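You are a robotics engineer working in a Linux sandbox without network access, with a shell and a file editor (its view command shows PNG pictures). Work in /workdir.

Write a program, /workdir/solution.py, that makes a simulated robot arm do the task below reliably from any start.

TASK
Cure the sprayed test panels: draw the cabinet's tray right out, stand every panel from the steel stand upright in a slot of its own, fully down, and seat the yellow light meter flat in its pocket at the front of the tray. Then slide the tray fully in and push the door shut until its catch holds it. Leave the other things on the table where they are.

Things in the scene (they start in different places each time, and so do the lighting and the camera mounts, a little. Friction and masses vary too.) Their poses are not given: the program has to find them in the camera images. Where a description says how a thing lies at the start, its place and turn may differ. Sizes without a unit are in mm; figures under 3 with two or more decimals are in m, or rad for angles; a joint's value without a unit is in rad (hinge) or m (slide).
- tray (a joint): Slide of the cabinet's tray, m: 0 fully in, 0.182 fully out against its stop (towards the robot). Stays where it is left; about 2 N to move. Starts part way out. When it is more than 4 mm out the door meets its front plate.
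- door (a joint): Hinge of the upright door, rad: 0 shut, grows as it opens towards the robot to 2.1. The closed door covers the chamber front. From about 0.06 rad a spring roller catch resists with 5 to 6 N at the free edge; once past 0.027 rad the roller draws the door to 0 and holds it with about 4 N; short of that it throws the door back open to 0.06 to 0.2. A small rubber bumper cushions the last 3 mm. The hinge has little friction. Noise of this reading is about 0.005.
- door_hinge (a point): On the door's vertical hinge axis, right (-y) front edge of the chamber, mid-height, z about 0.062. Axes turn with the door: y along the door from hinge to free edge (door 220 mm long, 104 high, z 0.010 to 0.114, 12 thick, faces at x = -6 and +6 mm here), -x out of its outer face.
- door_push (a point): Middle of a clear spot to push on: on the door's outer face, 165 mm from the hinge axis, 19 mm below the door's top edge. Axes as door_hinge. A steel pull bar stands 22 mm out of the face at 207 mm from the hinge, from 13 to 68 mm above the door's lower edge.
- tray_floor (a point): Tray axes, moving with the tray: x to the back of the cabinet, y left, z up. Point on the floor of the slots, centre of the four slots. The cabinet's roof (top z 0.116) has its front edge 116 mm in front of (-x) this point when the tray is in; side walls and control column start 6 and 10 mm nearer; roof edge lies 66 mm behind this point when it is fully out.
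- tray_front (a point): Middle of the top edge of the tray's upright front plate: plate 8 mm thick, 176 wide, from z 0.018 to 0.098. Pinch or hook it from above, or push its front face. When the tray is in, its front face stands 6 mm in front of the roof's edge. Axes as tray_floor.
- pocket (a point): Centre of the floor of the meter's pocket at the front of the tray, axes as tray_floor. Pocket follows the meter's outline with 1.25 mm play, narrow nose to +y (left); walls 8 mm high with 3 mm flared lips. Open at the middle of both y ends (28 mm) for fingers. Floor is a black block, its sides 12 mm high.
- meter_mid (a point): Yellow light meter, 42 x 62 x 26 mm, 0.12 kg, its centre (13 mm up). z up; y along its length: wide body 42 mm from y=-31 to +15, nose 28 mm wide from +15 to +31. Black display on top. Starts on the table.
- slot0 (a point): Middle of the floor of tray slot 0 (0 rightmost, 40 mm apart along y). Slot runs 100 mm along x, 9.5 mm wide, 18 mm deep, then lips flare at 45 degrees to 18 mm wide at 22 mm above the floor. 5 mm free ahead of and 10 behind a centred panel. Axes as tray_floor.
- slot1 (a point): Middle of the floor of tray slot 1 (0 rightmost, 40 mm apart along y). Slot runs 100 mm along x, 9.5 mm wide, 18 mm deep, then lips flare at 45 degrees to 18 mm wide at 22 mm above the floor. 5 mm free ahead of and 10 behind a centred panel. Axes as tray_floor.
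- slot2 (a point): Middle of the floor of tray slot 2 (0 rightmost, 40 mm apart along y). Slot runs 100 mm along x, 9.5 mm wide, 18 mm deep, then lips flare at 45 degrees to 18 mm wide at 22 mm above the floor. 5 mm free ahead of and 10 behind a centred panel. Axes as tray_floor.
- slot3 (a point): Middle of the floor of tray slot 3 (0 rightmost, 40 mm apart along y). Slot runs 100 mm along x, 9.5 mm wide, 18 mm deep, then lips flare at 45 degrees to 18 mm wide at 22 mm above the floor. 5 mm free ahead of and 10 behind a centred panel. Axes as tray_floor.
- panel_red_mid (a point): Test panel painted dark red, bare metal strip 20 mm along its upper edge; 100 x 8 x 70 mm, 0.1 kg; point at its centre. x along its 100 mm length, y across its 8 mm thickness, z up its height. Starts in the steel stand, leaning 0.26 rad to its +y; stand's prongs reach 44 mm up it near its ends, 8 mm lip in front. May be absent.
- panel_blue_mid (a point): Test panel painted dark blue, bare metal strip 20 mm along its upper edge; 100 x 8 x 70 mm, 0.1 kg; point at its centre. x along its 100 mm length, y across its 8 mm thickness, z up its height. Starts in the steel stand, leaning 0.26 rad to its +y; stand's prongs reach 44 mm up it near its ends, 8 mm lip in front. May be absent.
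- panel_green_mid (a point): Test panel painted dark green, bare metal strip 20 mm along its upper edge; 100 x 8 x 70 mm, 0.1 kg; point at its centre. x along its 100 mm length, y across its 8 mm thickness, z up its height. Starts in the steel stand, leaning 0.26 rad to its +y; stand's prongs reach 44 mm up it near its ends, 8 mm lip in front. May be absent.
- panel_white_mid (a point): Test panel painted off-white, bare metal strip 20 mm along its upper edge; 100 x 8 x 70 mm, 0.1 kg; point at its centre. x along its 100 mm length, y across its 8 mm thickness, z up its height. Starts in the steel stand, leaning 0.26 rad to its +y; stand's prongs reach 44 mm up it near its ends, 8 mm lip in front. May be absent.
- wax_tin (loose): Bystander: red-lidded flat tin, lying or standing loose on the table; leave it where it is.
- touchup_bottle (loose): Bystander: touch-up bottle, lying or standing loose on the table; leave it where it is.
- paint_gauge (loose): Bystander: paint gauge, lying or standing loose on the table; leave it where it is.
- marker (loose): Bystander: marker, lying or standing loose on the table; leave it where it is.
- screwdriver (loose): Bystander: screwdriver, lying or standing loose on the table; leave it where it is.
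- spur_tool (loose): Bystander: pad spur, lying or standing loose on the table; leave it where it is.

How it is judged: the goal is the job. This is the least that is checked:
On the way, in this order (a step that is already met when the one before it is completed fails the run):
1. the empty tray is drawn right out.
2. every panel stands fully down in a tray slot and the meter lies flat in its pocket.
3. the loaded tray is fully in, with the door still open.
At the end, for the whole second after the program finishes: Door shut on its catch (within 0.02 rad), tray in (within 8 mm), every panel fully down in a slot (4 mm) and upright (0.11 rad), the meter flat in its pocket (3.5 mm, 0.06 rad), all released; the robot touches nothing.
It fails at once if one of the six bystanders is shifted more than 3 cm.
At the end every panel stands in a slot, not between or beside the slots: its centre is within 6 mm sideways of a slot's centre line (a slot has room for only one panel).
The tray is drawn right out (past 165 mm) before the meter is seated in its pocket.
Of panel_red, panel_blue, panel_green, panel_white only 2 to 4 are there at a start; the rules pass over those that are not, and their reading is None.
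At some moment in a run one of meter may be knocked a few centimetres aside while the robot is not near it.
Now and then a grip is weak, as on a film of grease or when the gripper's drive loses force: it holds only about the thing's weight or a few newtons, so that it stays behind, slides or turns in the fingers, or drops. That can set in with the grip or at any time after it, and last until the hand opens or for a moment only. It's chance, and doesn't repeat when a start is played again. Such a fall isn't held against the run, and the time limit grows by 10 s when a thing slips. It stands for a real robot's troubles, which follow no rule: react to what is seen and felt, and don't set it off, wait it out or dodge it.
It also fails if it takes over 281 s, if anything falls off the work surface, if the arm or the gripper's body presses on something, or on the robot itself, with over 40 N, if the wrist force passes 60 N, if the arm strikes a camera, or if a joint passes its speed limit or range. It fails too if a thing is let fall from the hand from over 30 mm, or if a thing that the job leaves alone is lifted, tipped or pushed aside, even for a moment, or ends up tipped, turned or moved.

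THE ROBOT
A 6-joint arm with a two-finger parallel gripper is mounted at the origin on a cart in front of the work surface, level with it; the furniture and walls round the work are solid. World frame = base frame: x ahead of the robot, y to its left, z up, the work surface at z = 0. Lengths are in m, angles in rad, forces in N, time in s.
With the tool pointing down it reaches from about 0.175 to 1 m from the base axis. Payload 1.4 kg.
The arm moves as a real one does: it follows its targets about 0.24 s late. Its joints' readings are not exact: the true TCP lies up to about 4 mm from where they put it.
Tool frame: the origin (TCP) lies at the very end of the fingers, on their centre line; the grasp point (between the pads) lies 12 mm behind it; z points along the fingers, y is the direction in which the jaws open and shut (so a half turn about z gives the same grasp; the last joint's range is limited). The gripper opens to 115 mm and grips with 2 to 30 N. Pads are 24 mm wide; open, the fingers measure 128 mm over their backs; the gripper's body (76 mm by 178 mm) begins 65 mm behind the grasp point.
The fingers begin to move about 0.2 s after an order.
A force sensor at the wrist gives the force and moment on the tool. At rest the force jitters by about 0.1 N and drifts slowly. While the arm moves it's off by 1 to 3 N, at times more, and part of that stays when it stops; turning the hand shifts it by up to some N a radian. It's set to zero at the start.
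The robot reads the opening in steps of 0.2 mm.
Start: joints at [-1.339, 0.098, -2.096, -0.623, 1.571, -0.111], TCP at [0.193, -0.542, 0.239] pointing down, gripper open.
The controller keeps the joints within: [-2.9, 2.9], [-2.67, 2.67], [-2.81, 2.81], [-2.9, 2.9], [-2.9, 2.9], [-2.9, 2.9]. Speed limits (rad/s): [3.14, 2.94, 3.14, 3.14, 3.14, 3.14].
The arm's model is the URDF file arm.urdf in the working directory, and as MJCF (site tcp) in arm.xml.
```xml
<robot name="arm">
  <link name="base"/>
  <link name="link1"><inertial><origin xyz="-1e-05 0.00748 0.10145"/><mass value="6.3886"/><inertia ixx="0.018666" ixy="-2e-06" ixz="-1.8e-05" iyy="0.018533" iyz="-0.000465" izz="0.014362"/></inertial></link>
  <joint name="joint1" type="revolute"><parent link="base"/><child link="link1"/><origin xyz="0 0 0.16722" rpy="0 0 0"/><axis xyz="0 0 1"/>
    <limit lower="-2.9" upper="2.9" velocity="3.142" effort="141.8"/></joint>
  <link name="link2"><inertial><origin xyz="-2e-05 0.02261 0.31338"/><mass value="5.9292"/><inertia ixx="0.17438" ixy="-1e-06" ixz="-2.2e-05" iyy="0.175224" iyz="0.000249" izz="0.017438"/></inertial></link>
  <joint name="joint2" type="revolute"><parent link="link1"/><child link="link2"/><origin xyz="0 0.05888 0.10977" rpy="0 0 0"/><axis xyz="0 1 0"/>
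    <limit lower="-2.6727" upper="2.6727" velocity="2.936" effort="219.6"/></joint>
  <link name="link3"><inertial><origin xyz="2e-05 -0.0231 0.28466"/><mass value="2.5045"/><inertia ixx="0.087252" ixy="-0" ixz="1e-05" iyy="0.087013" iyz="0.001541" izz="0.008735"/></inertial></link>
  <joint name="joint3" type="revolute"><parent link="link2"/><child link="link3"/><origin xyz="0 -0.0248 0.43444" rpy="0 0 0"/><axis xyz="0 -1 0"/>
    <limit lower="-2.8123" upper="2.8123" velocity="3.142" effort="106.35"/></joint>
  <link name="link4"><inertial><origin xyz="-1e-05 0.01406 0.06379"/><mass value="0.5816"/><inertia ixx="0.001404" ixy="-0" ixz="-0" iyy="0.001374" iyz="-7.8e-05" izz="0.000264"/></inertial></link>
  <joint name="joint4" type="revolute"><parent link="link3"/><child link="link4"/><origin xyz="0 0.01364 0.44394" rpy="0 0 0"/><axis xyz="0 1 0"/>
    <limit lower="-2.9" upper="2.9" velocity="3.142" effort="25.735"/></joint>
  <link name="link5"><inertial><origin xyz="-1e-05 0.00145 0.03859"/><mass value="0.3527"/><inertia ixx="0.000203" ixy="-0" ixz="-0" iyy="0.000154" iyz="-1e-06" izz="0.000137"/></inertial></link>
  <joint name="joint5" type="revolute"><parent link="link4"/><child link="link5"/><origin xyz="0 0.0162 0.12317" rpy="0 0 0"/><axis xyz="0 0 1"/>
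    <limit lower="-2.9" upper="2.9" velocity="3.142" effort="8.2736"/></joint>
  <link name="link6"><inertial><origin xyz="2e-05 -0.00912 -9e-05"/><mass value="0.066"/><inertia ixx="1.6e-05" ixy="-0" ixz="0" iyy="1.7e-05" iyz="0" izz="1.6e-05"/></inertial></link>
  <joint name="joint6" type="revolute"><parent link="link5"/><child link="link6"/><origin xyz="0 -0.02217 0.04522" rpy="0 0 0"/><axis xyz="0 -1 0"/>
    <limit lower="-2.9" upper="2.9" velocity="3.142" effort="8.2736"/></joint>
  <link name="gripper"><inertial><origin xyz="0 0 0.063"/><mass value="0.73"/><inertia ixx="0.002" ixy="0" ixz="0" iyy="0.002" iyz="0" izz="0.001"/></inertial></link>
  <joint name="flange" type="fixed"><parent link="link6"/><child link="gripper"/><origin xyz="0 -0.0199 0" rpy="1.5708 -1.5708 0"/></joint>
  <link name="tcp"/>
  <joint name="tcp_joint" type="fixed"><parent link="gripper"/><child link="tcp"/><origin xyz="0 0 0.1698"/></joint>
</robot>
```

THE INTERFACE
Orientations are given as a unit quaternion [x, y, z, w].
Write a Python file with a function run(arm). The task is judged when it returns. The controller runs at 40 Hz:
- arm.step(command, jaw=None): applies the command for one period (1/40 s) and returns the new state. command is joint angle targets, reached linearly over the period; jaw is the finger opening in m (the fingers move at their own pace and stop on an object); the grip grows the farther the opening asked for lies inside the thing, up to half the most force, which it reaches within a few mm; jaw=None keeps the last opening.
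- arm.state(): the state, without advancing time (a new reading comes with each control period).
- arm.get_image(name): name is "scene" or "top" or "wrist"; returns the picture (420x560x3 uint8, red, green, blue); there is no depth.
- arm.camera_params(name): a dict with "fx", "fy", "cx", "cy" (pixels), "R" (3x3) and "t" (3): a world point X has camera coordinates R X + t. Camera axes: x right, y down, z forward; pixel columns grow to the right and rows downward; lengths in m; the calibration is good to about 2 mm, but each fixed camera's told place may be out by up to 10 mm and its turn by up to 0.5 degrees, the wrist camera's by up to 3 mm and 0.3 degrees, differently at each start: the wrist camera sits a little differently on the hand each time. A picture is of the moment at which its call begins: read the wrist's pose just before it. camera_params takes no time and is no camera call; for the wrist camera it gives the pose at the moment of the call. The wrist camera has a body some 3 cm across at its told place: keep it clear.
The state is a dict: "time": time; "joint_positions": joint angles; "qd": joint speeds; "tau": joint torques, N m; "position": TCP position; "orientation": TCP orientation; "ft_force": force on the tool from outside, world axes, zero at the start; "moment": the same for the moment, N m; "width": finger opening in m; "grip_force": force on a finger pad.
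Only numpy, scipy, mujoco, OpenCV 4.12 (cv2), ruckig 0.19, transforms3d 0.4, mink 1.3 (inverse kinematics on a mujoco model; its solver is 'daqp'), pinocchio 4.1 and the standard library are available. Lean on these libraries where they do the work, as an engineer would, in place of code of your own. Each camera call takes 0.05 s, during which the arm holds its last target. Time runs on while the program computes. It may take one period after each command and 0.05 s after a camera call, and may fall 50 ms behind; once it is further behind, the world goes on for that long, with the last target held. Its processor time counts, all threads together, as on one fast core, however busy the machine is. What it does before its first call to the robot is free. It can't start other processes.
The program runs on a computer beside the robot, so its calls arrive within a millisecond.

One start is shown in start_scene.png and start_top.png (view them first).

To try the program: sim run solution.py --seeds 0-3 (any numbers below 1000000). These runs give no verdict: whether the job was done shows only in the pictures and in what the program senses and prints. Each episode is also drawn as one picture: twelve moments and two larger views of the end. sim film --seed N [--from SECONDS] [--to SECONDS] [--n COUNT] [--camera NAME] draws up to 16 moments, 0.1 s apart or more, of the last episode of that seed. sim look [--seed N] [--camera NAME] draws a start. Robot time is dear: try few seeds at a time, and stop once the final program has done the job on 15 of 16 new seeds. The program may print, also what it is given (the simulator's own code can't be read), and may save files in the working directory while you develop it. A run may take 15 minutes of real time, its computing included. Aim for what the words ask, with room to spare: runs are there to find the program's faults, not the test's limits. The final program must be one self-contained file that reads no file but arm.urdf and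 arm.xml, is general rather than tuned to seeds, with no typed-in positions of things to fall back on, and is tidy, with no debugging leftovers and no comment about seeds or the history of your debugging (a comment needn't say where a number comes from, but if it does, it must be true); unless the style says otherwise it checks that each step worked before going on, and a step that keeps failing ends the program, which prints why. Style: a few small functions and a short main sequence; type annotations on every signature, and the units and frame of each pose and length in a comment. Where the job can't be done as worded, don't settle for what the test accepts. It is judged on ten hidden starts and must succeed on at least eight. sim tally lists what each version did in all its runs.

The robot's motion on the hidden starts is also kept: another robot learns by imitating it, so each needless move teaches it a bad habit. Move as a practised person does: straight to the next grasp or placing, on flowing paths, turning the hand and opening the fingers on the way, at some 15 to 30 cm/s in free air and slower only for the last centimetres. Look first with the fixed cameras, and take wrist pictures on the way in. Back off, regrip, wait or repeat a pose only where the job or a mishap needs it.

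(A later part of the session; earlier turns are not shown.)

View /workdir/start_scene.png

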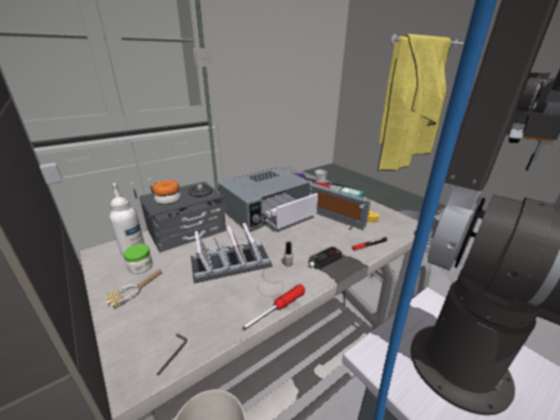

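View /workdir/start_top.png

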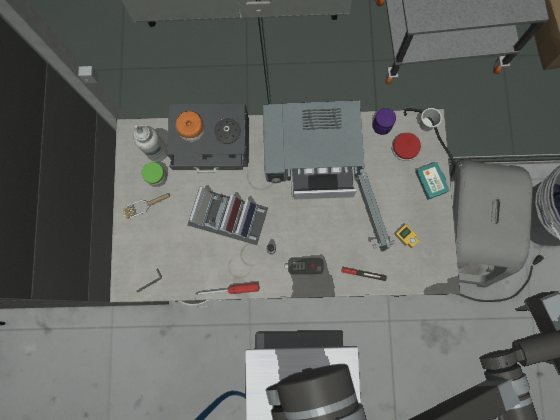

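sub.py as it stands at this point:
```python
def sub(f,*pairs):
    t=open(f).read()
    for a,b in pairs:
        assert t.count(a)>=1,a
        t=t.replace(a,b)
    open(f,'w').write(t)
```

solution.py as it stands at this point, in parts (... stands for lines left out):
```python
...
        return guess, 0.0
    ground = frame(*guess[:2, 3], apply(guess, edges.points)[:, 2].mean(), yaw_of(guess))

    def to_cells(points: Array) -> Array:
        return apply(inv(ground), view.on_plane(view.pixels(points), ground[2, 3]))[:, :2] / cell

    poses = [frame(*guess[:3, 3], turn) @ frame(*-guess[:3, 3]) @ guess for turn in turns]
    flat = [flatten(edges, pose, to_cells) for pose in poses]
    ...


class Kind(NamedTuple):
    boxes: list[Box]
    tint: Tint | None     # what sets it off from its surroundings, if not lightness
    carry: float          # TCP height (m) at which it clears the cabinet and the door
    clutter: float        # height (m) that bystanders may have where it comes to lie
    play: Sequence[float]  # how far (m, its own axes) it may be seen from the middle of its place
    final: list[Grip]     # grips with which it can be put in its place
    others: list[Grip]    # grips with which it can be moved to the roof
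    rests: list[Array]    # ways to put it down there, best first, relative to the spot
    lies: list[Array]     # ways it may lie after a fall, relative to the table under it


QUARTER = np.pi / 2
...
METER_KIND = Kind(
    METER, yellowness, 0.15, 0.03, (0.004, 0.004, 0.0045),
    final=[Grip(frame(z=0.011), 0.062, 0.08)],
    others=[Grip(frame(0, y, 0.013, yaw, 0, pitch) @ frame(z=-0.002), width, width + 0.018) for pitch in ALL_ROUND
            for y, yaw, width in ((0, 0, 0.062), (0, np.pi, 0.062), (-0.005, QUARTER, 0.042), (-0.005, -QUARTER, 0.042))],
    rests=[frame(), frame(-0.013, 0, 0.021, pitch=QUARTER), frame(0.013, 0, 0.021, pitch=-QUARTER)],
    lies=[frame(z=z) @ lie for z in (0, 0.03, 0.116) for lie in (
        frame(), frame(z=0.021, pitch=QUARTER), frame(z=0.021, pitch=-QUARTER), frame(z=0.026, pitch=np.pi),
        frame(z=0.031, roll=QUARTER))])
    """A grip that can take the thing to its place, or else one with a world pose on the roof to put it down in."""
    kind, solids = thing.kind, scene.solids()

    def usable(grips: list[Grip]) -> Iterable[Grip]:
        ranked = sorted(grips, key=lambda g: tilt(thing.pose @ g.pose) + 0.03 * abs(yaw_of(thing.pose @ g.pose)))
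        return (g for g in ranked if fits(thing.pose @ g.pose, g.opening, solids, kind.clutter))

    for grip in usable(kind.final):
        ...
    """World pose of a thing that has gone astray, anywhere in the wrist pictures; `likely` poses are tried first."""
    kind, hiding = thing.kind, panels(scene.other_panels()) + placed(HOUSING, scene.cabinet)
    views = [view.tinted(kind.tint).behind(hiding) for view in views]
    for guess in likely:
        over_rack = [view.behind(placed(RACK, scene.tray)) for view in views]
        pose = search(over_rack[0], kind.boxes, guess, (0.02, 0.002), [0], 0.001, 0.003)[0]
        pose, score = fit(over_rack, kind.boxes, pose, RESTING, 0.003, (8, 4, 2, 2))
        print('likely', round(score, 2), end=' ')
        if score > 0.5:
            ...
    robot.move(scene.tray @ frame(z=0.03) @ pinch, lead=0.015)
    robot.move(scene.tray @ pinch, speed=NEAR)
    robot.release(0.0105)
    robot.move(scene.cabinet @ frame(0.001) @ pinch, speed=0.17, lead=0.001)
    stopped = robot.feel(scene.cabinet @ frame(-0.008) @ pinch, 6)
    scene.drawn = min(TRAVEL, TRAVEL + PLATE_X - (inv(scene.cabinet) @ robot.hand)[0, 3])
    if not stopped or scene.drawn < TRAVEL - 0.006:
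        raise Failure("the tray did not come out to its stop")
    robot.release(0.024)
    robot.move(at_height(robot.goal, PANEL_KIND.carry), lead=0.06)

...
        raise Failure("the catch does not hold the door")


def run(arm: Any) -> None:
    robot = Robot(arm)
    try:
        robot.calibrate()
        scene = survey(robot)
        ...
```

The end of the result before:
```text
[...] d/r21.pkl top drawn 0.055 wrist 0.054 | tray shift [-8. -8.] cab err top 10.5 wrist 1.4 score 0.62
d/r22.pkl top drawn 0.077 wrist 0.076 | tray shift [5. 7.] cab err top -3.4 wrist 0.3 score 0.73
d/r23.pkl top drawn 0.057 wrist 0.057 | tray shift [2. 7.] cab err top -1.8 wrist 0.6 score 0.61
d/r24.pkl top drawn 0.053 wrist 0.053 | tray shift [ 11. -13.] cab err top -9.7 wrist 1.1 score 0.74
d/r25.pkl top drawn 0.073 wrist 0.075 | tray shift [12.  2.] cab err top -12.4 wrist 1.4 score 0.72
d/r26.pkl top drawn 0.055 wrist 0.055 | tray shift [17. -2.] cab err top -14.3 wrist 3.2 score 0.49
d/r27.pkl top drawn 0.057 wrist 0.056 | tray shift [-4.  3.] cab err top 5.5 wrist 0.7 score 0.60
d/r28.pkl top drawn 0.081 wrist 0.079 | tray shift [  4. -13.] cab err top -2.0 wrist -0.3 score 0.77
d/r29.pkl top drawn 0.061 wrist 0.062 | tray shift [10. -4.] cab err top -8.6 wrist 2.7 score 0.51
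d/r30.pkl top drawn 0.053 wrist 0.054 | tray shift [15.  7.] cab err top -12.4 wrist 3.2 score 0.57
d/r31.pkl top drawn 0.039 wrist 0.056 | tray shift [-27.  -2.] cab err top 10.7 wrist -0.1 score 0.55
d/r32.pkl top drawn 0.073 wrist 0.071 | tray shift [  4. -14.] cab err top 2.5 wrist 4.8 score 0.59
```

```bash
cd /workdir; python - <<'P'
from sub import sub
import re
sub('job.py',('''    robot.move(scene.cabinet @ frame(0.001) @ pinch, speed=0.17, lead=0.001)
    stopped = robot.feel(scene.cabinet @ frame(-0.008) @ pinch, 6)
    scene.drawn = min(TRAVEL, TRAVEL + PLATE_X - (inv(scene.cabinet) @ robot.hand)[0, 3])
    if not stopped or scene.drawn < TRAVEL - 0.006:
        raise Failure("the tray did not come out to its stop")
''','''    out = scene.cabinet @ frame(0.001)
    stopped = robot.feel(out @ pinch, 15, 0.17, 0.001) or robot.feel(out @ frame(-0.015) @ pinch, 6)
    scene.drawn = TRAVEL + PLATE_X - (inv(scene.cabinet) @ robot.hand)[0, 3]
    if not stopped or scene.drawn < TRAVEL - 0.012:
        raise Failure("the tray did not come out to its stop")
    scene.cabinet, scene.drawn = scene.tray, TRAVEL  # the stop places the cabinet better than the pictures did
'''),
('''        over_rack = [view.behind(placed(RACK, scene.tray)) for view in views]
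''',''),
('''    for guess in likely:
''','''    over_rack = [view.behind(placed(RACK, scene.tray)) for view in views]
    for guess in likely:
'''),
("def run(arm: Any) -> None:\n",'def run(arm: Any) -> None:\n    """Do the job, or print why it had to stop."""\n'),
('''    others=[Grip(frame(0, y, 0.013, yaw, 0, pitch) @ frame(z=-0.002), width, width + 0.018) for pitch in ALL_ROUND
            for y, yaw, width in ((0, 0, 0.062), (0, np.pi, 0.062), (-0.005, QUARTER, 0.042), (-0.005, -QUARTER, 0.042))],
''','''    others=[Grip(frame(0, y, 0.013, yaw, 0, pitch) @ frame(z=-0.002), width, width + 0.018) for pitch in ALL_ROUND
            for y, yaw, width in ((0, 0, 0.062), (0, np.pi, 0.062),
                                  (-0.005, QUARTER, 0.042), (-0.005, -QUARTER, 0.042))],
'''),
('''    tint: Tint | None     # what sets it off from its surroundings, if not lightness
    carry: float          # TCP height (m) at which it clears the cabinet and the door
    clutter: float        # height (m) that bystanders may have where it comes to lie
    play: Sequence[float]  # how far (m, its own axes) it may be seen from the middle of its place
    final: list[Grip]     # grips with which it can be put in its place
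    others: list[Grip]    # grips with which it can be moved to the roof
    rests: list[Array]    # ways to put it down there, best first, relative to the spot
    lies: list[Array]     # ways it may lie after a fall, relative to the table under it
''','''    tint: Tint | None      # what sets it off from its surroundings, if not lightness
    carry: float           # TCP height (m) at which it clears the cabinet and the door
    clutter: float         # height (m) that bystanders may have where it comes to lie
    play: Sequence[float]  # how far (m, its own axes) it may be seen from the middle of its place
    final: list[Grip]      # grips with which it can be put in its place
    others: list[Grip]     # grips with which it can be moved to the roof
    rests: list[Array]     # ways to put it down there, best first, relative to the spot
    lies: list[Array]      # ways it may lie after a fall, relative to the table under it
'''),("    boxes: list[Box]\n    tint","    boxes: list[Box]       # its shape, in its own frame\n    tint"),
("    def usable(grips: list[Grip]) -> Iterable[Grip]:\n",'    def usable(grips: list[Grip]) -> Iterable[Grip]:\n        """Those that have room, the most upright first."""\n'))
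sub('vis.py',("    def to_cells(points: Array) -> Array:\n",'    def to_cells(points: Array) -> Array:\n        """World points (m) as the camera sees them on the level grid."""\n'))
t=open('job.py').read();open('job_dbg.py','w').write(t)
t=re.sub(r"^ *print\('.*\n","",t,flags=re.M);open('job.py','w').write(t)
t=open('vis.py').read()
open('vis.py','w').write('''"""Load the sprayed panels and the light meter into the curing cabinet, and shut it.

Things are modelled as boxes and found by fitting their outlines to edges in the pictures: roughly with the top
camera, then closely with the wrist camera on the way in. The wrist's force sensor finds stops and landings.
A pose is a 4x4 matrix, its shift in m; "world" is the robot's base frame.
"""
'''+t)
P
cat vis.py mod.py rob.py job.py > solution.py; awk 'length>120' solution.py; python -m pyflakes solution.py 2>&1 | head; python - <<'P'
import re,ast
t=open('/workdir/solution.py').read();m=ast.parse(t)
names=[n.name for n in ast.walk(m) if isinstance(n,(ast.FunctionDef,ast.ClassDef))]+[x.id for n in m.body if isinstance(n,ast.Assign) for g in n.targets for x in ast.walk(g) if isinstance(x,ast.Name)]+[a.asname or a.name for n in m.body if isinstance(n,(ast.Import,ast.ImportFrom)) for a in n.names]
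print([n for n in names if len(re.findall(r'\b'+n+r'\b',t))<2])
for n in ast.walk(m):
    if isinstance(n,ast.FunctionDef) and (n.returns is None or any(a.annotation is None and a.arg!='self' for a in n.args.args) or not ast.get_docstring(n)): print(n.name)
P
grep -n print solution.py; wc -l solution.py; sed -n '/^def see_door/,$p' solution.py
```

```text
['__post_init__', '__init__', 'annotations']
__post_init__
__init__
864:            print(f"{what}, try {attempt}: {why}")
921:        print("Weak grip: gripping again")
1011:            print(f"Looking for it again: {why}")
1039:            print("A panel is out of place along its slot: seating it again")
1083:    """Do the job, or print why it had to stop."""
1095:        print(f"Done: {len(scene.loaded)} panels and the meter are in, the door is shut")
1097:        print(f"Stopped: {why}")
1097 solution.py
def see_door(view: View, scene: Scene, model: list[Box], spread: float, reach: float) -> None:
    """Update the door's angle, looking `spread` (rad) either side of the last one and `reach` (m) about the hinge."""
    view = view.tinted(blueness).behind(placed(ROOF, scene.cabinet))
    door, score = search(view, model, scene.door, (reach, reach), np.arange(-spread, spread, 0.01), 0.002, 0.012)
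    need(score, 0.1, "the door")
    scene.swing = yaw_of(inv(scene.cabinet) @ door)


def survey(robot: Robot) -> Scene:
    """Find cabinet, stand, tray and door anywhere in front of the robot, with the top camera."""
    view = robot.look("top")
    cabinet, score = search(view, ROOF + VENTS, frame(0.5), (0.2, 0.4), np.arange(-0.3, 0.31, 0.04), 0.004, 0.012)
    need(score, 0.3, "the cabinet")
    cabinet = fit([view], ROOF, cabinet, FROM_TOP, 0.008, (3, 2, 1.5))[0]
    stand, score = search(view, BASE, frame(0.55), (0.25, 0.5), np.arange(-0.72, 0.73, 0.08), 0.005, 0.012)
    need(score, 0.4, "the stand")
    stand = fit([view], BASE, stand, FROM_TOP, 0.006, (3, 2, 1.5))[0]
    tray, score = search(view.behind(placed(ROOF, cabinet)), PLATE + BLOCK, cabinet @ frame(TRAVEL / 2),
                         (TRAVEL / 2, 0), [0], 0.002)
    need(score, 0.25, "the tray")
    scene = Scene(cabinet, stand, TRAVEL - (inv(cabinet) @ tray)[0, 3], 1.75)
    see_door(view, scene, DOOR, 0.4, 0.002)
    return scene


def see_tray(view: View, scene: Scene, reach: float) -> None:
    """Update cabinet and tray from a wrist picture, looking `reach` (m) around."""
    under = view.behind(placed(ROOF, scene.cabinet) + panels(scene.other_panels()))
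    tray = search(under, TRAY, scene.tray, (1.8 * reach, reach), (-reach, 0, reach), 0.0012, 0.008)[0]
    tray, score = fit([under], TRAY, tray, FROM_WRIST)
    need(score, 0.3, "the tray")
    expected = tray @ frame((inv(tray) @ scene.cabinet)[0, 3])
    cabinet, score = search(view, ROOF[:1], expected, (reach, 0), [0], 0.0006)
    if score < 0.35:  # the roof's edge is out of sight: the cabinet stays as far back as it was
        cabinet = expected
    scene.cabinet, scene.drawn = cabinet, TRAVEL - (inv(cabinet) @ tray)[0, 3]


def see_stand(view: View, scene: Scene, bays: list[Array], reach: float) -> None:
    """Update the stand, with panels in `bays` (its frame), from a wrist picture, looking `reach` (m) around."""
    model = STAND + panels(bays)
    stand = search(view, model, scene.stand, (reach, reach), (-1.5 * reach, 0, 1.5 * reach), 0.0012, 0.012)[0]
    stand, score = fit([view], model, stand, FROM_WRIST, 0.006)
    need(score, 0.2, "the stand")
    scene.stand = stand


def colour(view: View, pose: Array, x: tuple[float, float], y: tuple[float, float], z: tuple[float, float]) -> Array:
    """Log of the usual red, green and blue over a patch, given by its extents (m) in the frame of a world pose."""
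    points = apply(pose, np.mgrid[x[0]:x[1]:9j, y[0]:y[1]:3j, z[0]:z[1]:5j].reshape(3, -1).T)
    return np.log(np.median(sample(view.rgb, view.pixels(points)[None])[0], axis=0) + 20)


def paint(view: View, panel: Array) -> Array:
    """The colour() where a panel at this world pose has its paint."""
    return colour(view, panel, (-0.028, 0.028), (-0.004, -0.002), (-0.026, 0))


def see_panels(view: View, scene: Scene) -> None:
    """List the panels in the stand: the choice of bays that best explains the edges and the colours seen."""
    poses = [search(view, PANEL, scene.stand @ bay, (0.006, 0), [0], 0.001, 0.005)[0] for bay in BAYS]
    points, evidence, owner = [], [], []
    for index, (model, pose) in enumerate([(PANEL, pose) for pose in poses] + [(STAND + PRONGS, scene.stand)]):
        edges = outline(view, model, pose, 0.004)
        points.append(apply(pose, edges.points))
        evidence.append(misfit(view, edges, pose, 1.5)[1] - 0.5)
        owner.append(np.full(len(edges.tone), index))
    points, evidence, owner = map(np.concatenate, (points, evidence, owner))
    hides = np.array([~view.shows(points, placed(PANEL, pose)) for pose in poses])
    choices = [list(bays) for count in (2, 3, 4) for bays in itertools.combinations(range(4), count)]
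    steel = colour(view, scene.stand, (-0.03, 0.03), (-0.104, -0.092), (0.006, 0.006))
    hue = np.array([np.ptp(paint(view, pose) - steel) for pose in poses])  # about 0.05 in an empty bay
    bonus = 200 * (hue.clip(0, 0.4) - 0.085) - 11  # less what an empty bay's edges give by chance
    best = max(choices, key=lambda bays: evidence[np.isin(owner, bays + [4]) & ~hides[bays].any(0)].sum()
               + bonus[bays].sum())
    scene.waiting = [inv(scene.stand) @ poses[bay] for bay in best]


def see_meter(view: View, table: float) -> Array:
    """World pose of the meter anywhere in a picture, lying on the table at height `table` (m)."""
    view = view.tinted(yellowness)
    mask = np.uint8((view.shade > 0.3) & (abs(view.rgb[..., 0] / (view.rgb[..., 1] + 1.0) - 1.1) < 0.3))
    mask = cv2.morphologyEx(mask, cv2.MORPH_CLOSE, np.ones((3, 3)))
    found = [(np.eye(4), 0.0)]
    for contour in cv2.findContours(mask, cv2.RETR_EXTERNAL, cv2.CHAIN_APPROX_SIMPLE)[0]:
        centre, sides, angle = cv2.minAreaRect(np.float32(view.on_plane(contour[:, 0], table + 0.02)[:, :2]))
        if 0.025 < min(sides) and max(sides) < 0.09:
            found += [search(view, METER, frame(*centre, table, np.radians(angle) + turn * QUARTER), (0.012, 0.012),
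                             (-0.3, -0.15, 0, 0.15, 0.3), 0.0015) for turn in range(4)]
    meter, score = max(found, key=lambda candidate: candidate[1])
    need(score, 0.25, "the meter")
    return fit([view], METER, meter, (0.004, 0.004, 0, 0, 0, 0.15), 0.003, (4, 3, 2, 2))[0]


def see_thing(view: View, scene: Scene, thing: Thing) -> None:
    """Update a thing's pose from a wrist picture on the way to it."""
    if thing.bay is not None:
        see_stand(view, scene, [thing.bay, *scene.waiting], 0.004)
        thing.pose = scene.stand @ thing.bay
        return
    view, pose = view.tinted(thing.kind.tint), thing.pose
    if thing.kind is METER_KIND:  # it may have been knocked aside meanwhile
        pose = search(view, METER, pose, (0.05, 0.05), np.linspace(-0.45, 0.45, 7), 0.002)[0]
    pose = search(view, thing.kind.boxes, pose, (0.012, 0.012), (-0.12, -0.06, 0, 0.06, 0.12), 0.001)[0]
    pose, score = fit([view], thing.kind.boxes, pose, RESTING, 0.003)
    if score < 0.35:
        raise Lost("it is not where it was seen")
    thing.pose = pose


def see_grip(view: View, hand: Array, grip: Grip) -> Grip:
    """The grip on the meter as it really is, from a wrist picture taken with the hand at this world pose."""
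    local = View(view.rgb, view.lens, inv(hand) @ view.pose, fingers(grip.width)).tinted(yellowness)
    meter, score = fit([local], METER, inv(grip.pose), (0.004, 0, 0.002, 0, 0.05, 0), 0.002, (14, 8, 4, 2, 2))
    if tilt(meter) < 0.06:  # as good as level: only its place between the pads counts
        meter, score = fit([local], METER, inv(grip.pose), (0.004, 0, 0.002, 0, 0, 0), 0.002, (14, 8, 4, 2, 2))
    return grip._replace(pose=inv(meter)) if score > 0.35 else grip


def sits(thing: Thing, place: Array) -> bool:
    """Whether a thing, by its last seen pose, sits properly at a world pose."""
    error = inv(place) @ thing.pose
    return bool((abs(error[:3, 3]) < thing.kind.play).all() and tilt(error) < 0.09)


def see_placed(view: View, scene: Scene, thing: Thing, place: Array) -> None:
    """Update the pose of a thing just let go at `place` (tray frame), from a wrist picture."""
    view = view.tinted(thing.kind.tint).behind(panels(scene.other_panels()))
    if thing.kind is METER_KIND:
        thing.pose, score = fit([view.behind(placed(POCKET_WALLS, scene.tray))], METER, scene.tray @ place,
                                (0.004, 0.004, 0.003, 0.1, 0.1, 0.1), 0.002, (12, 8, 4, 2, 2))
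    else:  # from so near, the picture only shows whether it stands in line with its slot
        thing.pose, score = search(view.behind(placed(RACK, scene.tray)), PANEL + PANEL_TOP, scene.tray @ place,
                                   (0.003, 0.002), [0], 0.0007, 0.003)
    if score < 0.35:
        raise Lost("it is not where it was put")


def see_along_slot(view: View, scene: Scene, slot: Array) -> Array:
    """World pose of the panel in a slot (tray frame), by its near end in a wrist picture from over the pocket."""
    view, middle = view.behind(placed(RACK, scene.tray) + panels(scene.other_panels())), scene.tray @ slot
    edges = outline(view, PANEL + PANEL_TOP, middle, 0.001)
    end = Outline(*(part[edges.points[:, 0] < -0.0499] for part in edges))
    if len(end.tone) < 30:
        return middle
    shifts = np.arange(-0.02, 0.021, 0.001)
    scores = np.array([misfit(view, end, middle @ frame(x), 0.5)[1].mean() for x in shifts])
    return middle @ frame(shifts[np.argmax(scores + 0.12 * (abs(shifts) < 0.0065))])  # a close call counts as seated


def settled(pose: Array, kind: Kind, scene: Scene, view: View) -> Array:
    """A world pose moved a little along the line of sight, so that the thing lies on something and not in it."""
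    sight = (view.pose - pose)[:3, 3] / (view.pose - pose)[2, 3]
    solids = scene.solids() + placed(TABLE, scene.cabinet)
    moved = [frame(*sight * rise) @ pose for rise in np.arange(-0.006, 0.01, 0.0005)]
    free = [gap(skin(placed(kind.boxes, candidate)), solids) > 0 for candidate in moved]
    return next((moved[i] for i in range(1, len(moved)) if free[i] and not free[i - 1]), pose)


def evidence_for(views: list[View], scene: Scene, kind: Kind, pose: Array) -> float:
    """How well the pictures bear out a thing at a world pose: the number of outline points beyond chance."""
    solids = scene.solids() + placed(TABLE, scene.cabinet)
    cores = [b._replace(half=b.half - 0.005) for b in solids if b.half.min() > 0.005]
    if gap(skin(placed(kind.boxes, frame(z=0.005) @ pose)), cores) == 0:
        return 0.0
    points = sum(len(outline(view, kind.boxes, pose, 0.004).tone) for view in views)
    painted = kind is PANEL_KIND and np.ptp(paint(views[0], pose)) > 0.3
    return (fit(views, kind.boxes, pose, RESTING, 0.004, (2,))[1] - 0.35) * points * (1 + painted)


def hunt(views: list[View], scene: Scene, thing: Thing, likely: list[Array]) -> Array:
    """World pose of a thing that has gone astray, anywhere in the wrist pictures; `likely` poses are tried first."""
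    kind, hiding = thing.kind, panels(scene.other_panels()) + placed(HOUSING, scene.cabinet)
    views = [view.tinted(kind.tint).behind(hiding) for view in views]
    over_rack = [view.behind(placed(RACK, scene.tray)) for view in views]
    for guess in likely:
        pose = search(over_rack[0], kind.boxes, guess, (0.02, 0.002), [0], 0.001, 0.003)[0]
        pose, score = fit(over_rack, kind.boxes, pose, RESTING, 0.003, (8, 4, 2, 2))
        if score > 0.5:
            return pose
    if kind is PANEL_KIND:
        views = [without(view, [b for b in scene.solids() if b.half[2] > 0.002]) for view in views]
    middle, starts = views[0].on_plane(np.array([[280.0, 190.0]]), 0.03)[0], list(likely)
    for view in views[:1] if kind is METER_KIND else (views[0], views[0].tinted(vividness)):
        bare = copy.copy(view)
        bare.screens = []
        found = [search(bare, kind.boxes, frame(*middle[:2], scene.cabinet[2, 3], heading) @ lie, (0.13, 0.18),
                        np.linspace(-0.33, 0.33, 6), 0.003, 0.008) for lie in kind.lies for heading in ALL_ROUND[::3]]
        found.sort(key=lambda candidate: -candidate[1])
        starts += [fit([view], kind.boxes, pose, ANYHOW, 0.005, (8, 5, 3))[0] for pose, _ in found[:30]]
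    poses = [fit(views, kind.boxes, pose, ANYHOW, 0.005, (14, 8, 5, 3))[0] for pose in starts]
    poses = [fit(views, kind.boxes, pose, ANYHOW, 0.004, (3, 2, 2))[0] for pose in poses]
    evidence = [evidence_for(views, scene, kind, pose) for pose in poses]
    pose = poses[np.argmax(evidence)]
    need(max(evidence), 15, "where it has got to")
    return settled(pose, kind, scene, views[0])


# ---------------------------------------------------------------- the job

CLEAR = 0.15  # m, TCP height at which the empty hand passes over everything


def retry(robot: Robot, what: str, step: Callable[[], Result]) -> Result:
    """Run a step, up to three times; after a failure the hand first backs out upwards."""
    for attempt in (1, 2, 3):
        try:
            return step()
        except Lost:
            raise
        except Failure as why:
            print(f"{what}, try {attempt}: {why}")
            if not robot.held:
                robot.release(max(robot.jaw, robot.state["width"] + 0.01))
            robot.move(at_height(robot.goal, max(PANEL_KIND.carry, robot.goal[2, 3])), lead=0.01)
    raise Failure(f"{what} keeps failing")


def draw_tray(robot: Robot, scene: Scene) -> None:
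    """Take the front plate loosely between the fingers and draw the tray out against its stop."""
    pinch = frame(PLATE_X, 0, PLATE_TOP - 0.014, -QUARTER)  # the hand, tray frame
    robot.jaw = 0.03
    robot.move(at_height(scene.tray @ pinch, CLEAR + 0.01), lead=0.002)
    guess = scene.cabinet
    see_tray(robot.look(), scene, 0.025)
    shift = frame(*(scene.cabinet - guess)[:2, 3])  # the top camera's error, world
    robot.top_shift, scene.stand = shift @ robot.top_shift, shift @ scene.stand
    robot.move(scene.tray @ frame(z=0.03) @ pinch, lead=0.015)
    robot.move(scene.tray @ pinch, speed=NEAR)
    robot.release(0.0105)
    out = scene.cabinet @ frame(0.001)
    stopped = robot.feel(out @ pinch, 15, 0.17, 0.001) or robot.feel(out @ frame(-0.015) @ pinch, 6)
    scene.drawn = TRAVEL + PLATE_X - (inv(scene.cabinet) @ robot.hand)[0, 3]
    if not stopped or scene.drawn < TRAVEL - 0.012:
        raise Failure("the tray did not come out to its stop")
    scene.cabinet, scene.drawn = scene.tray, TRAVEL  # the stop places the cabinet better than the pictures did
    robot.release(0.024)
    robot.move(at_height(robot.goal, PANEL_KIND.carry), lead=0.06)


def count_panels(robot: Robot, scene: Scene) -> None:
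    """Look over the stand on the way to its first panel."""
    robot.move(scene.stand @ frame(0, -0.04, PANEL_KIND.carry), lead=0.002)
    robot.arrive(0.012)
    view = robot.look()
    see_stand(view, scene, [], 0.02)
    see_panels(view, scene)


def along_fingers(hand: Array, z: float) -> Array:
    """The hand's world pose, drawn back along its fingers to height z (m)."""
    return hand @ frame(z=(z - hand[2, 3]) / hand[2, 2])


def lift(robot: Robot, thing: Thing, grip: Grip) -> None:
    """Grip the thing between the fingers and lift it; after a weak grip it is set back and gripped again."""
    grasp = thing.pose @ grip.pose
    up = along_fingers(grasp, max(thing.kind.carry, grasp[2, 3] + 0.05))
    for _ in range(3):
        if robot.grip(grip.width):
            thing.bay = None
            if not robot.move_until(lambda: robot.slackened, up, speed=0.22, lead=0.4 * (thing.kind.carry - 0.09),
                                    coast=0.6):
                return
            robot.held = 0.0
            robot.wait(10)
            if robot.state["width"] > grip.width - 0.004:  # it has come up with the fingers
                robot.feel(grasp, 6, 0.04)
        print("Weak grip: gripping again")
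        robot.release(grip.opening, 12)
        if robot.feel(grasp, 10, 0.04):
            raise Lost("it has shifted under the fingers")
    raise Failure("the grip stays weak")


def pick(robot: Robot, scene: Scene, thing: Thing) -> tuple[Grip, Array | None]:
    """Go to a thing, look at it on the way in and take it; returns what choose_grip() chose."""
    grip, spot = choose_grip(thing, scene)
    grasp = thing.pose @ grip.pose
    robot.jaw = grip.opening
    robot.move(along_fingers(grasp, max(CLEAR, grasp[2, 3] + 0.06)), lead=0.025)
    robot.move(grasp @ frame(z=0.05), speed=0.2, lead=0.005)
    see_thing(robot.look(), scene, thing)
    if np.linalg.norm((thing.pose @ grip.pose - grasp)[:3, 3]) > 0.016:
        raise Failure("it has moved")
    grasp = thing.pose @ grip.pose
    robot.move(grasp @ frame(z=0.008), speed=NEAR, lead=0.004)
    robot.move(grasp, speed=0.04)
    robot.arrive(0.005)
    lift(robot, thing, grip)
    return grip, spot


def lower(robot: Robot, seat: Array, depth: float) -> None:
    """Bring the hand straight down to a world pose, gently for the last `depth` (m), or until the thing lands."""
    robot.move(frame(z=depth) @ seat, speed=NEAR, lead=0.004)
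    if not robot.feel(frame(z=0.002) @ seat, 7, 0.055, 0.001):
        robot.feel(frame(z=-0.0005) @ seat, 4)


def let_go(robot: Robot, grip: Grip, z: float) -> None:
    """Open the fingers and draw them back to height z (m)."""
    robot.release(min(grip.opening, grip.width + 0.014))
    robot.move(along_fingers(robot.goal, z), lead=min(0.04, z - 0.11))


def put_on_roof(robot: Robot, thing: Thing, grip: Grip, spot: Array) -> None:
    """Put the thing in the hand down in a world pose on the roof."""
    seat = spot @ grip.pose
    robot.move(at_height(seat, max(thing.kind.carry, seat[2, 3] + 0.025)), lead=0.005)
    lower(robot, seat, 0.008)
    thing.pose = spot
    let_go(robot, grip, seat[2, 3] + 0.06)


def put_in_tray(robot: Robot, scene: Scene, thing: Thing, grip: Grip, place: Array) -> None:
    """Put the thing in the hand in its place (tray frame), looking at the tray on the way down."""
    is_meter = thing.kind is METER_KIND
    if not is_meter:
        grip = PANEL_KIND.final[0]  # a panel may stand either way round
    robot.move(at_height(scene.tray @ place, thing.kind.carry), lead=0.01 if is_meter else 0.03)
    robot.move(at_height(scene.tray @ place, 0.125), speed=0.2, lead=0.004)
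    view = robot.look()
    grip = see_grip(view, robot.hand, grip) if is_meter else grip
    see_tray(view.behind(placed(thing.kind.boxes, robot.hand @ inv(grip.pose))), scene, 0.006)
    seat = scene.tray @ place @ grip.pose
    lower(robot, seat, 0.018 if is_meter else 0.028)
    if robot.hand[2, 3] > seat[2, 3] + 0.004:  # it has brushed a lip or landed on a corner: ease it on
        robot.feel(seat, 14, 0.015, 0.0)
    if robot.hand[2, 3] > seat[2, 3] + 0.0115 and not robot.slackened:  # after a weak grip it may hang lower
        raise Failure("it does not go down into its place")
    let_go(robot, grip, 0.13 if is_meter else CLEAR)
    see_placed(robot.look(), scene, thing, place)


def find_again(robot: Robot, scene: Scene, thing: Thing, place: Array) -> None:
    """Rise over the spot where a thing was lost and find it; it was on its way to `place` (tray frame)."""
    spot = robot.hand[:2, 3]
    robot.jaw = 0.114
    robot.move(at_height(robot.goal, 0.21), lead=0.05)
    views = []
    for side in (-0.04, 0.04):  # m, world y: two viewpoints give the depth
        robot.move(frame(spot[0] + 0.02, spot[1] + side, 0.23))
        robot.arrive(0.002)
        views.append(robot.look())
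    thing.pose, thing.bay = hunt(views, scene, thing, [thing.pose, scene.tray @ place]), None


def load(robot: Robot, scene: Scene, thing: Thing, place: Array) -> None:
    """Get a thing to its place (tray frame), by way of the roof if it has to be gripped anew or turned up."""
    for _ in range(7):
        try:
            grip, spot = retry(robot, "Picking it up", lambda: pick(robot, scene, thing))
            if spot is not None:
                put_on_roof(robot, thing, grip, spot)
                continue
            retry(robot, "Putting it in the tray", lambda: put_in_tray(robot, scene, thing, grip, place))
        except Lost as why:
            print(f"Looking for it again: {why}")
            find_again(robot, scene, thing, place)
        if sits(thing, scene.tray @ place):
            return
    raise Failure("it does not stay in its place")


def load_panels(robot: Robot, scene: Scene) -> None:
    """Move the panels, rightmost first, to the slots nearest the stand, so that none passes over another."""
    for slot in SLOTS[-len(scene.waiting):]:
        bay = scene.waiting.pop(0)
        load(robot, scene, Thing(PANEL_KIND, scene.stand @ bay, bay), slot)
        scene.loaded.append(slot)


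def load_meter(robot: Robot, scene: Scene) -> None:
    """Seat the meter; it is looked for only now, as it may have been knocked aside."""
    pose = retry(robot, "Finding the meter", lambda: see_meter(robot.look("top"), scene.cabinet[2, 3]))
    load(robot, scene, Thing(METER_KIND, pose), POCKET)


def check_panels(robot: Robot, scene: Scene) -> None:
    """See in the last picture of the meter that no panel rides up on its slot's end, and seat any that does."""
    view = robot.view
    for _ in range(len(scene.loaded)):
        slot = scene.loaded.pop(0)
        panel = Thing(PANEL_KIND, see_along_slot(view, scene, slot))
        if not sits(panel, scene.tray @ slot):
            print("A panel is out of place along its slot: seating it again")
            load(robot, scene, panel, slot)
        scene.loaded.append(slot)


def push_tray(robot: Robot, scene: Scene) -> None:
    """Push the tray home by its front plate, with the fingers shut."""
    push = frame(PLATE_X - 0.004 - 0.0125, 0, PLATE_TOP - 0.02)  # the hand against the plate, tray frame
    home = scene.cabinet @ frame(TRAVEL) @ push
    robot.jaw = 0.002
    robot.move(at_height(scene.tray @ frame(-0.012) @ push, 0.13), lead=0.008)
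    robot.move(scene.tray @ frame(-0.012) @ push, speed=0.2, lead=0.012)
    robot.move(scene.tray @ frame(0.002) @ push, speed=0.05, lead=0.002)
    stopped = robot.feel(home @ frame(-0.002), 15, 0.17, 0.001) or robot.feel(home @ frame(0.006), 7)
    scene.drawn = -(inv(home) @ robot.hand)[0, 3]
    robot.move(robot.goal @ frame(-0.02), speed=NEAR, lead=0.014)
    if not stopped or scene.drawn > 0.0035:
        raise Failure("the tray did not go fully in")


def on_door(scene: Scene, swing: float) -> Array:
    """World pose of the shut hand against the door's outer face when that stands at `swing` (rad)."""
    finger = 0.0125 * abs(np.cos(swing)) + 0.008 * abs(np.sin(swing))
    return scene.cabinet @ HINGE @ frame(yaw=swing) @ frame(-0.006 - finger, 0.165, 0.095, -swing)


def shut_door(robot: Robot, scene: Scene) -> None:
    """Reach over the door, swing it to, press it past its catch, let go and see that it stays."""
    behind, start = on_door(scene, scene.swing + 0.13), max(scene.swing - 0.04, 0.085)
    robot.move(at_height(robot.goal, 0.14), lead=0.04)
    robot.move(at_height(behind, 0.14), lead=0.008)
    robot.move(behind, speed=0.2, lead=0.01)
    robot.move(on_door(scene, start), speed=0.08, lead=0.006)
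    robot.move(*(on_door(scene, swing) for swing in np.linspace(start, 0.075, 25)), speed=0.2, lead=0.002)
    robot.feel(on_door(scene, 0.004), 30, 0.012)
    robot.move(on_door(scene, 0) @ frame(-0.045, -0.02, 0.055), speed=0.2)
    robot.arrive(0.004)
    scene.swing = 0.11
    see_door(robot.look(), scene, DOOR_TOP, 0.14, 0)
    if scene.swing > 0.025:
        raise Failure("the catch does not hold the door")


def run(arm: Any) -> None:
    """Do the job, or print why it had to stop."""
    robot = Robot(arm)
    try:
        robot.calibrate()
        scene = survey(robot)
        retry(robot, "Drawing the tray", lambda: draw_tray(robot, scene))
        retry(robot, "Counting the panels", lambda: count_panels(robot, scene))
        load_panels(robot, scene)
        load_meter(robot, scene)
        check_panels(robot, scene)
        retry(robot, "Pushing the tray in", lambda: push_tray(robot, scene))
        retry(robot, "Shutting the door", lambda: shut_door(robot, scene))
        print(f"Done: {len(scene.loaded)} panels and the meter are in, the door is shut")
    except Failure as why:
        print(f"Stopped: {why}")
```

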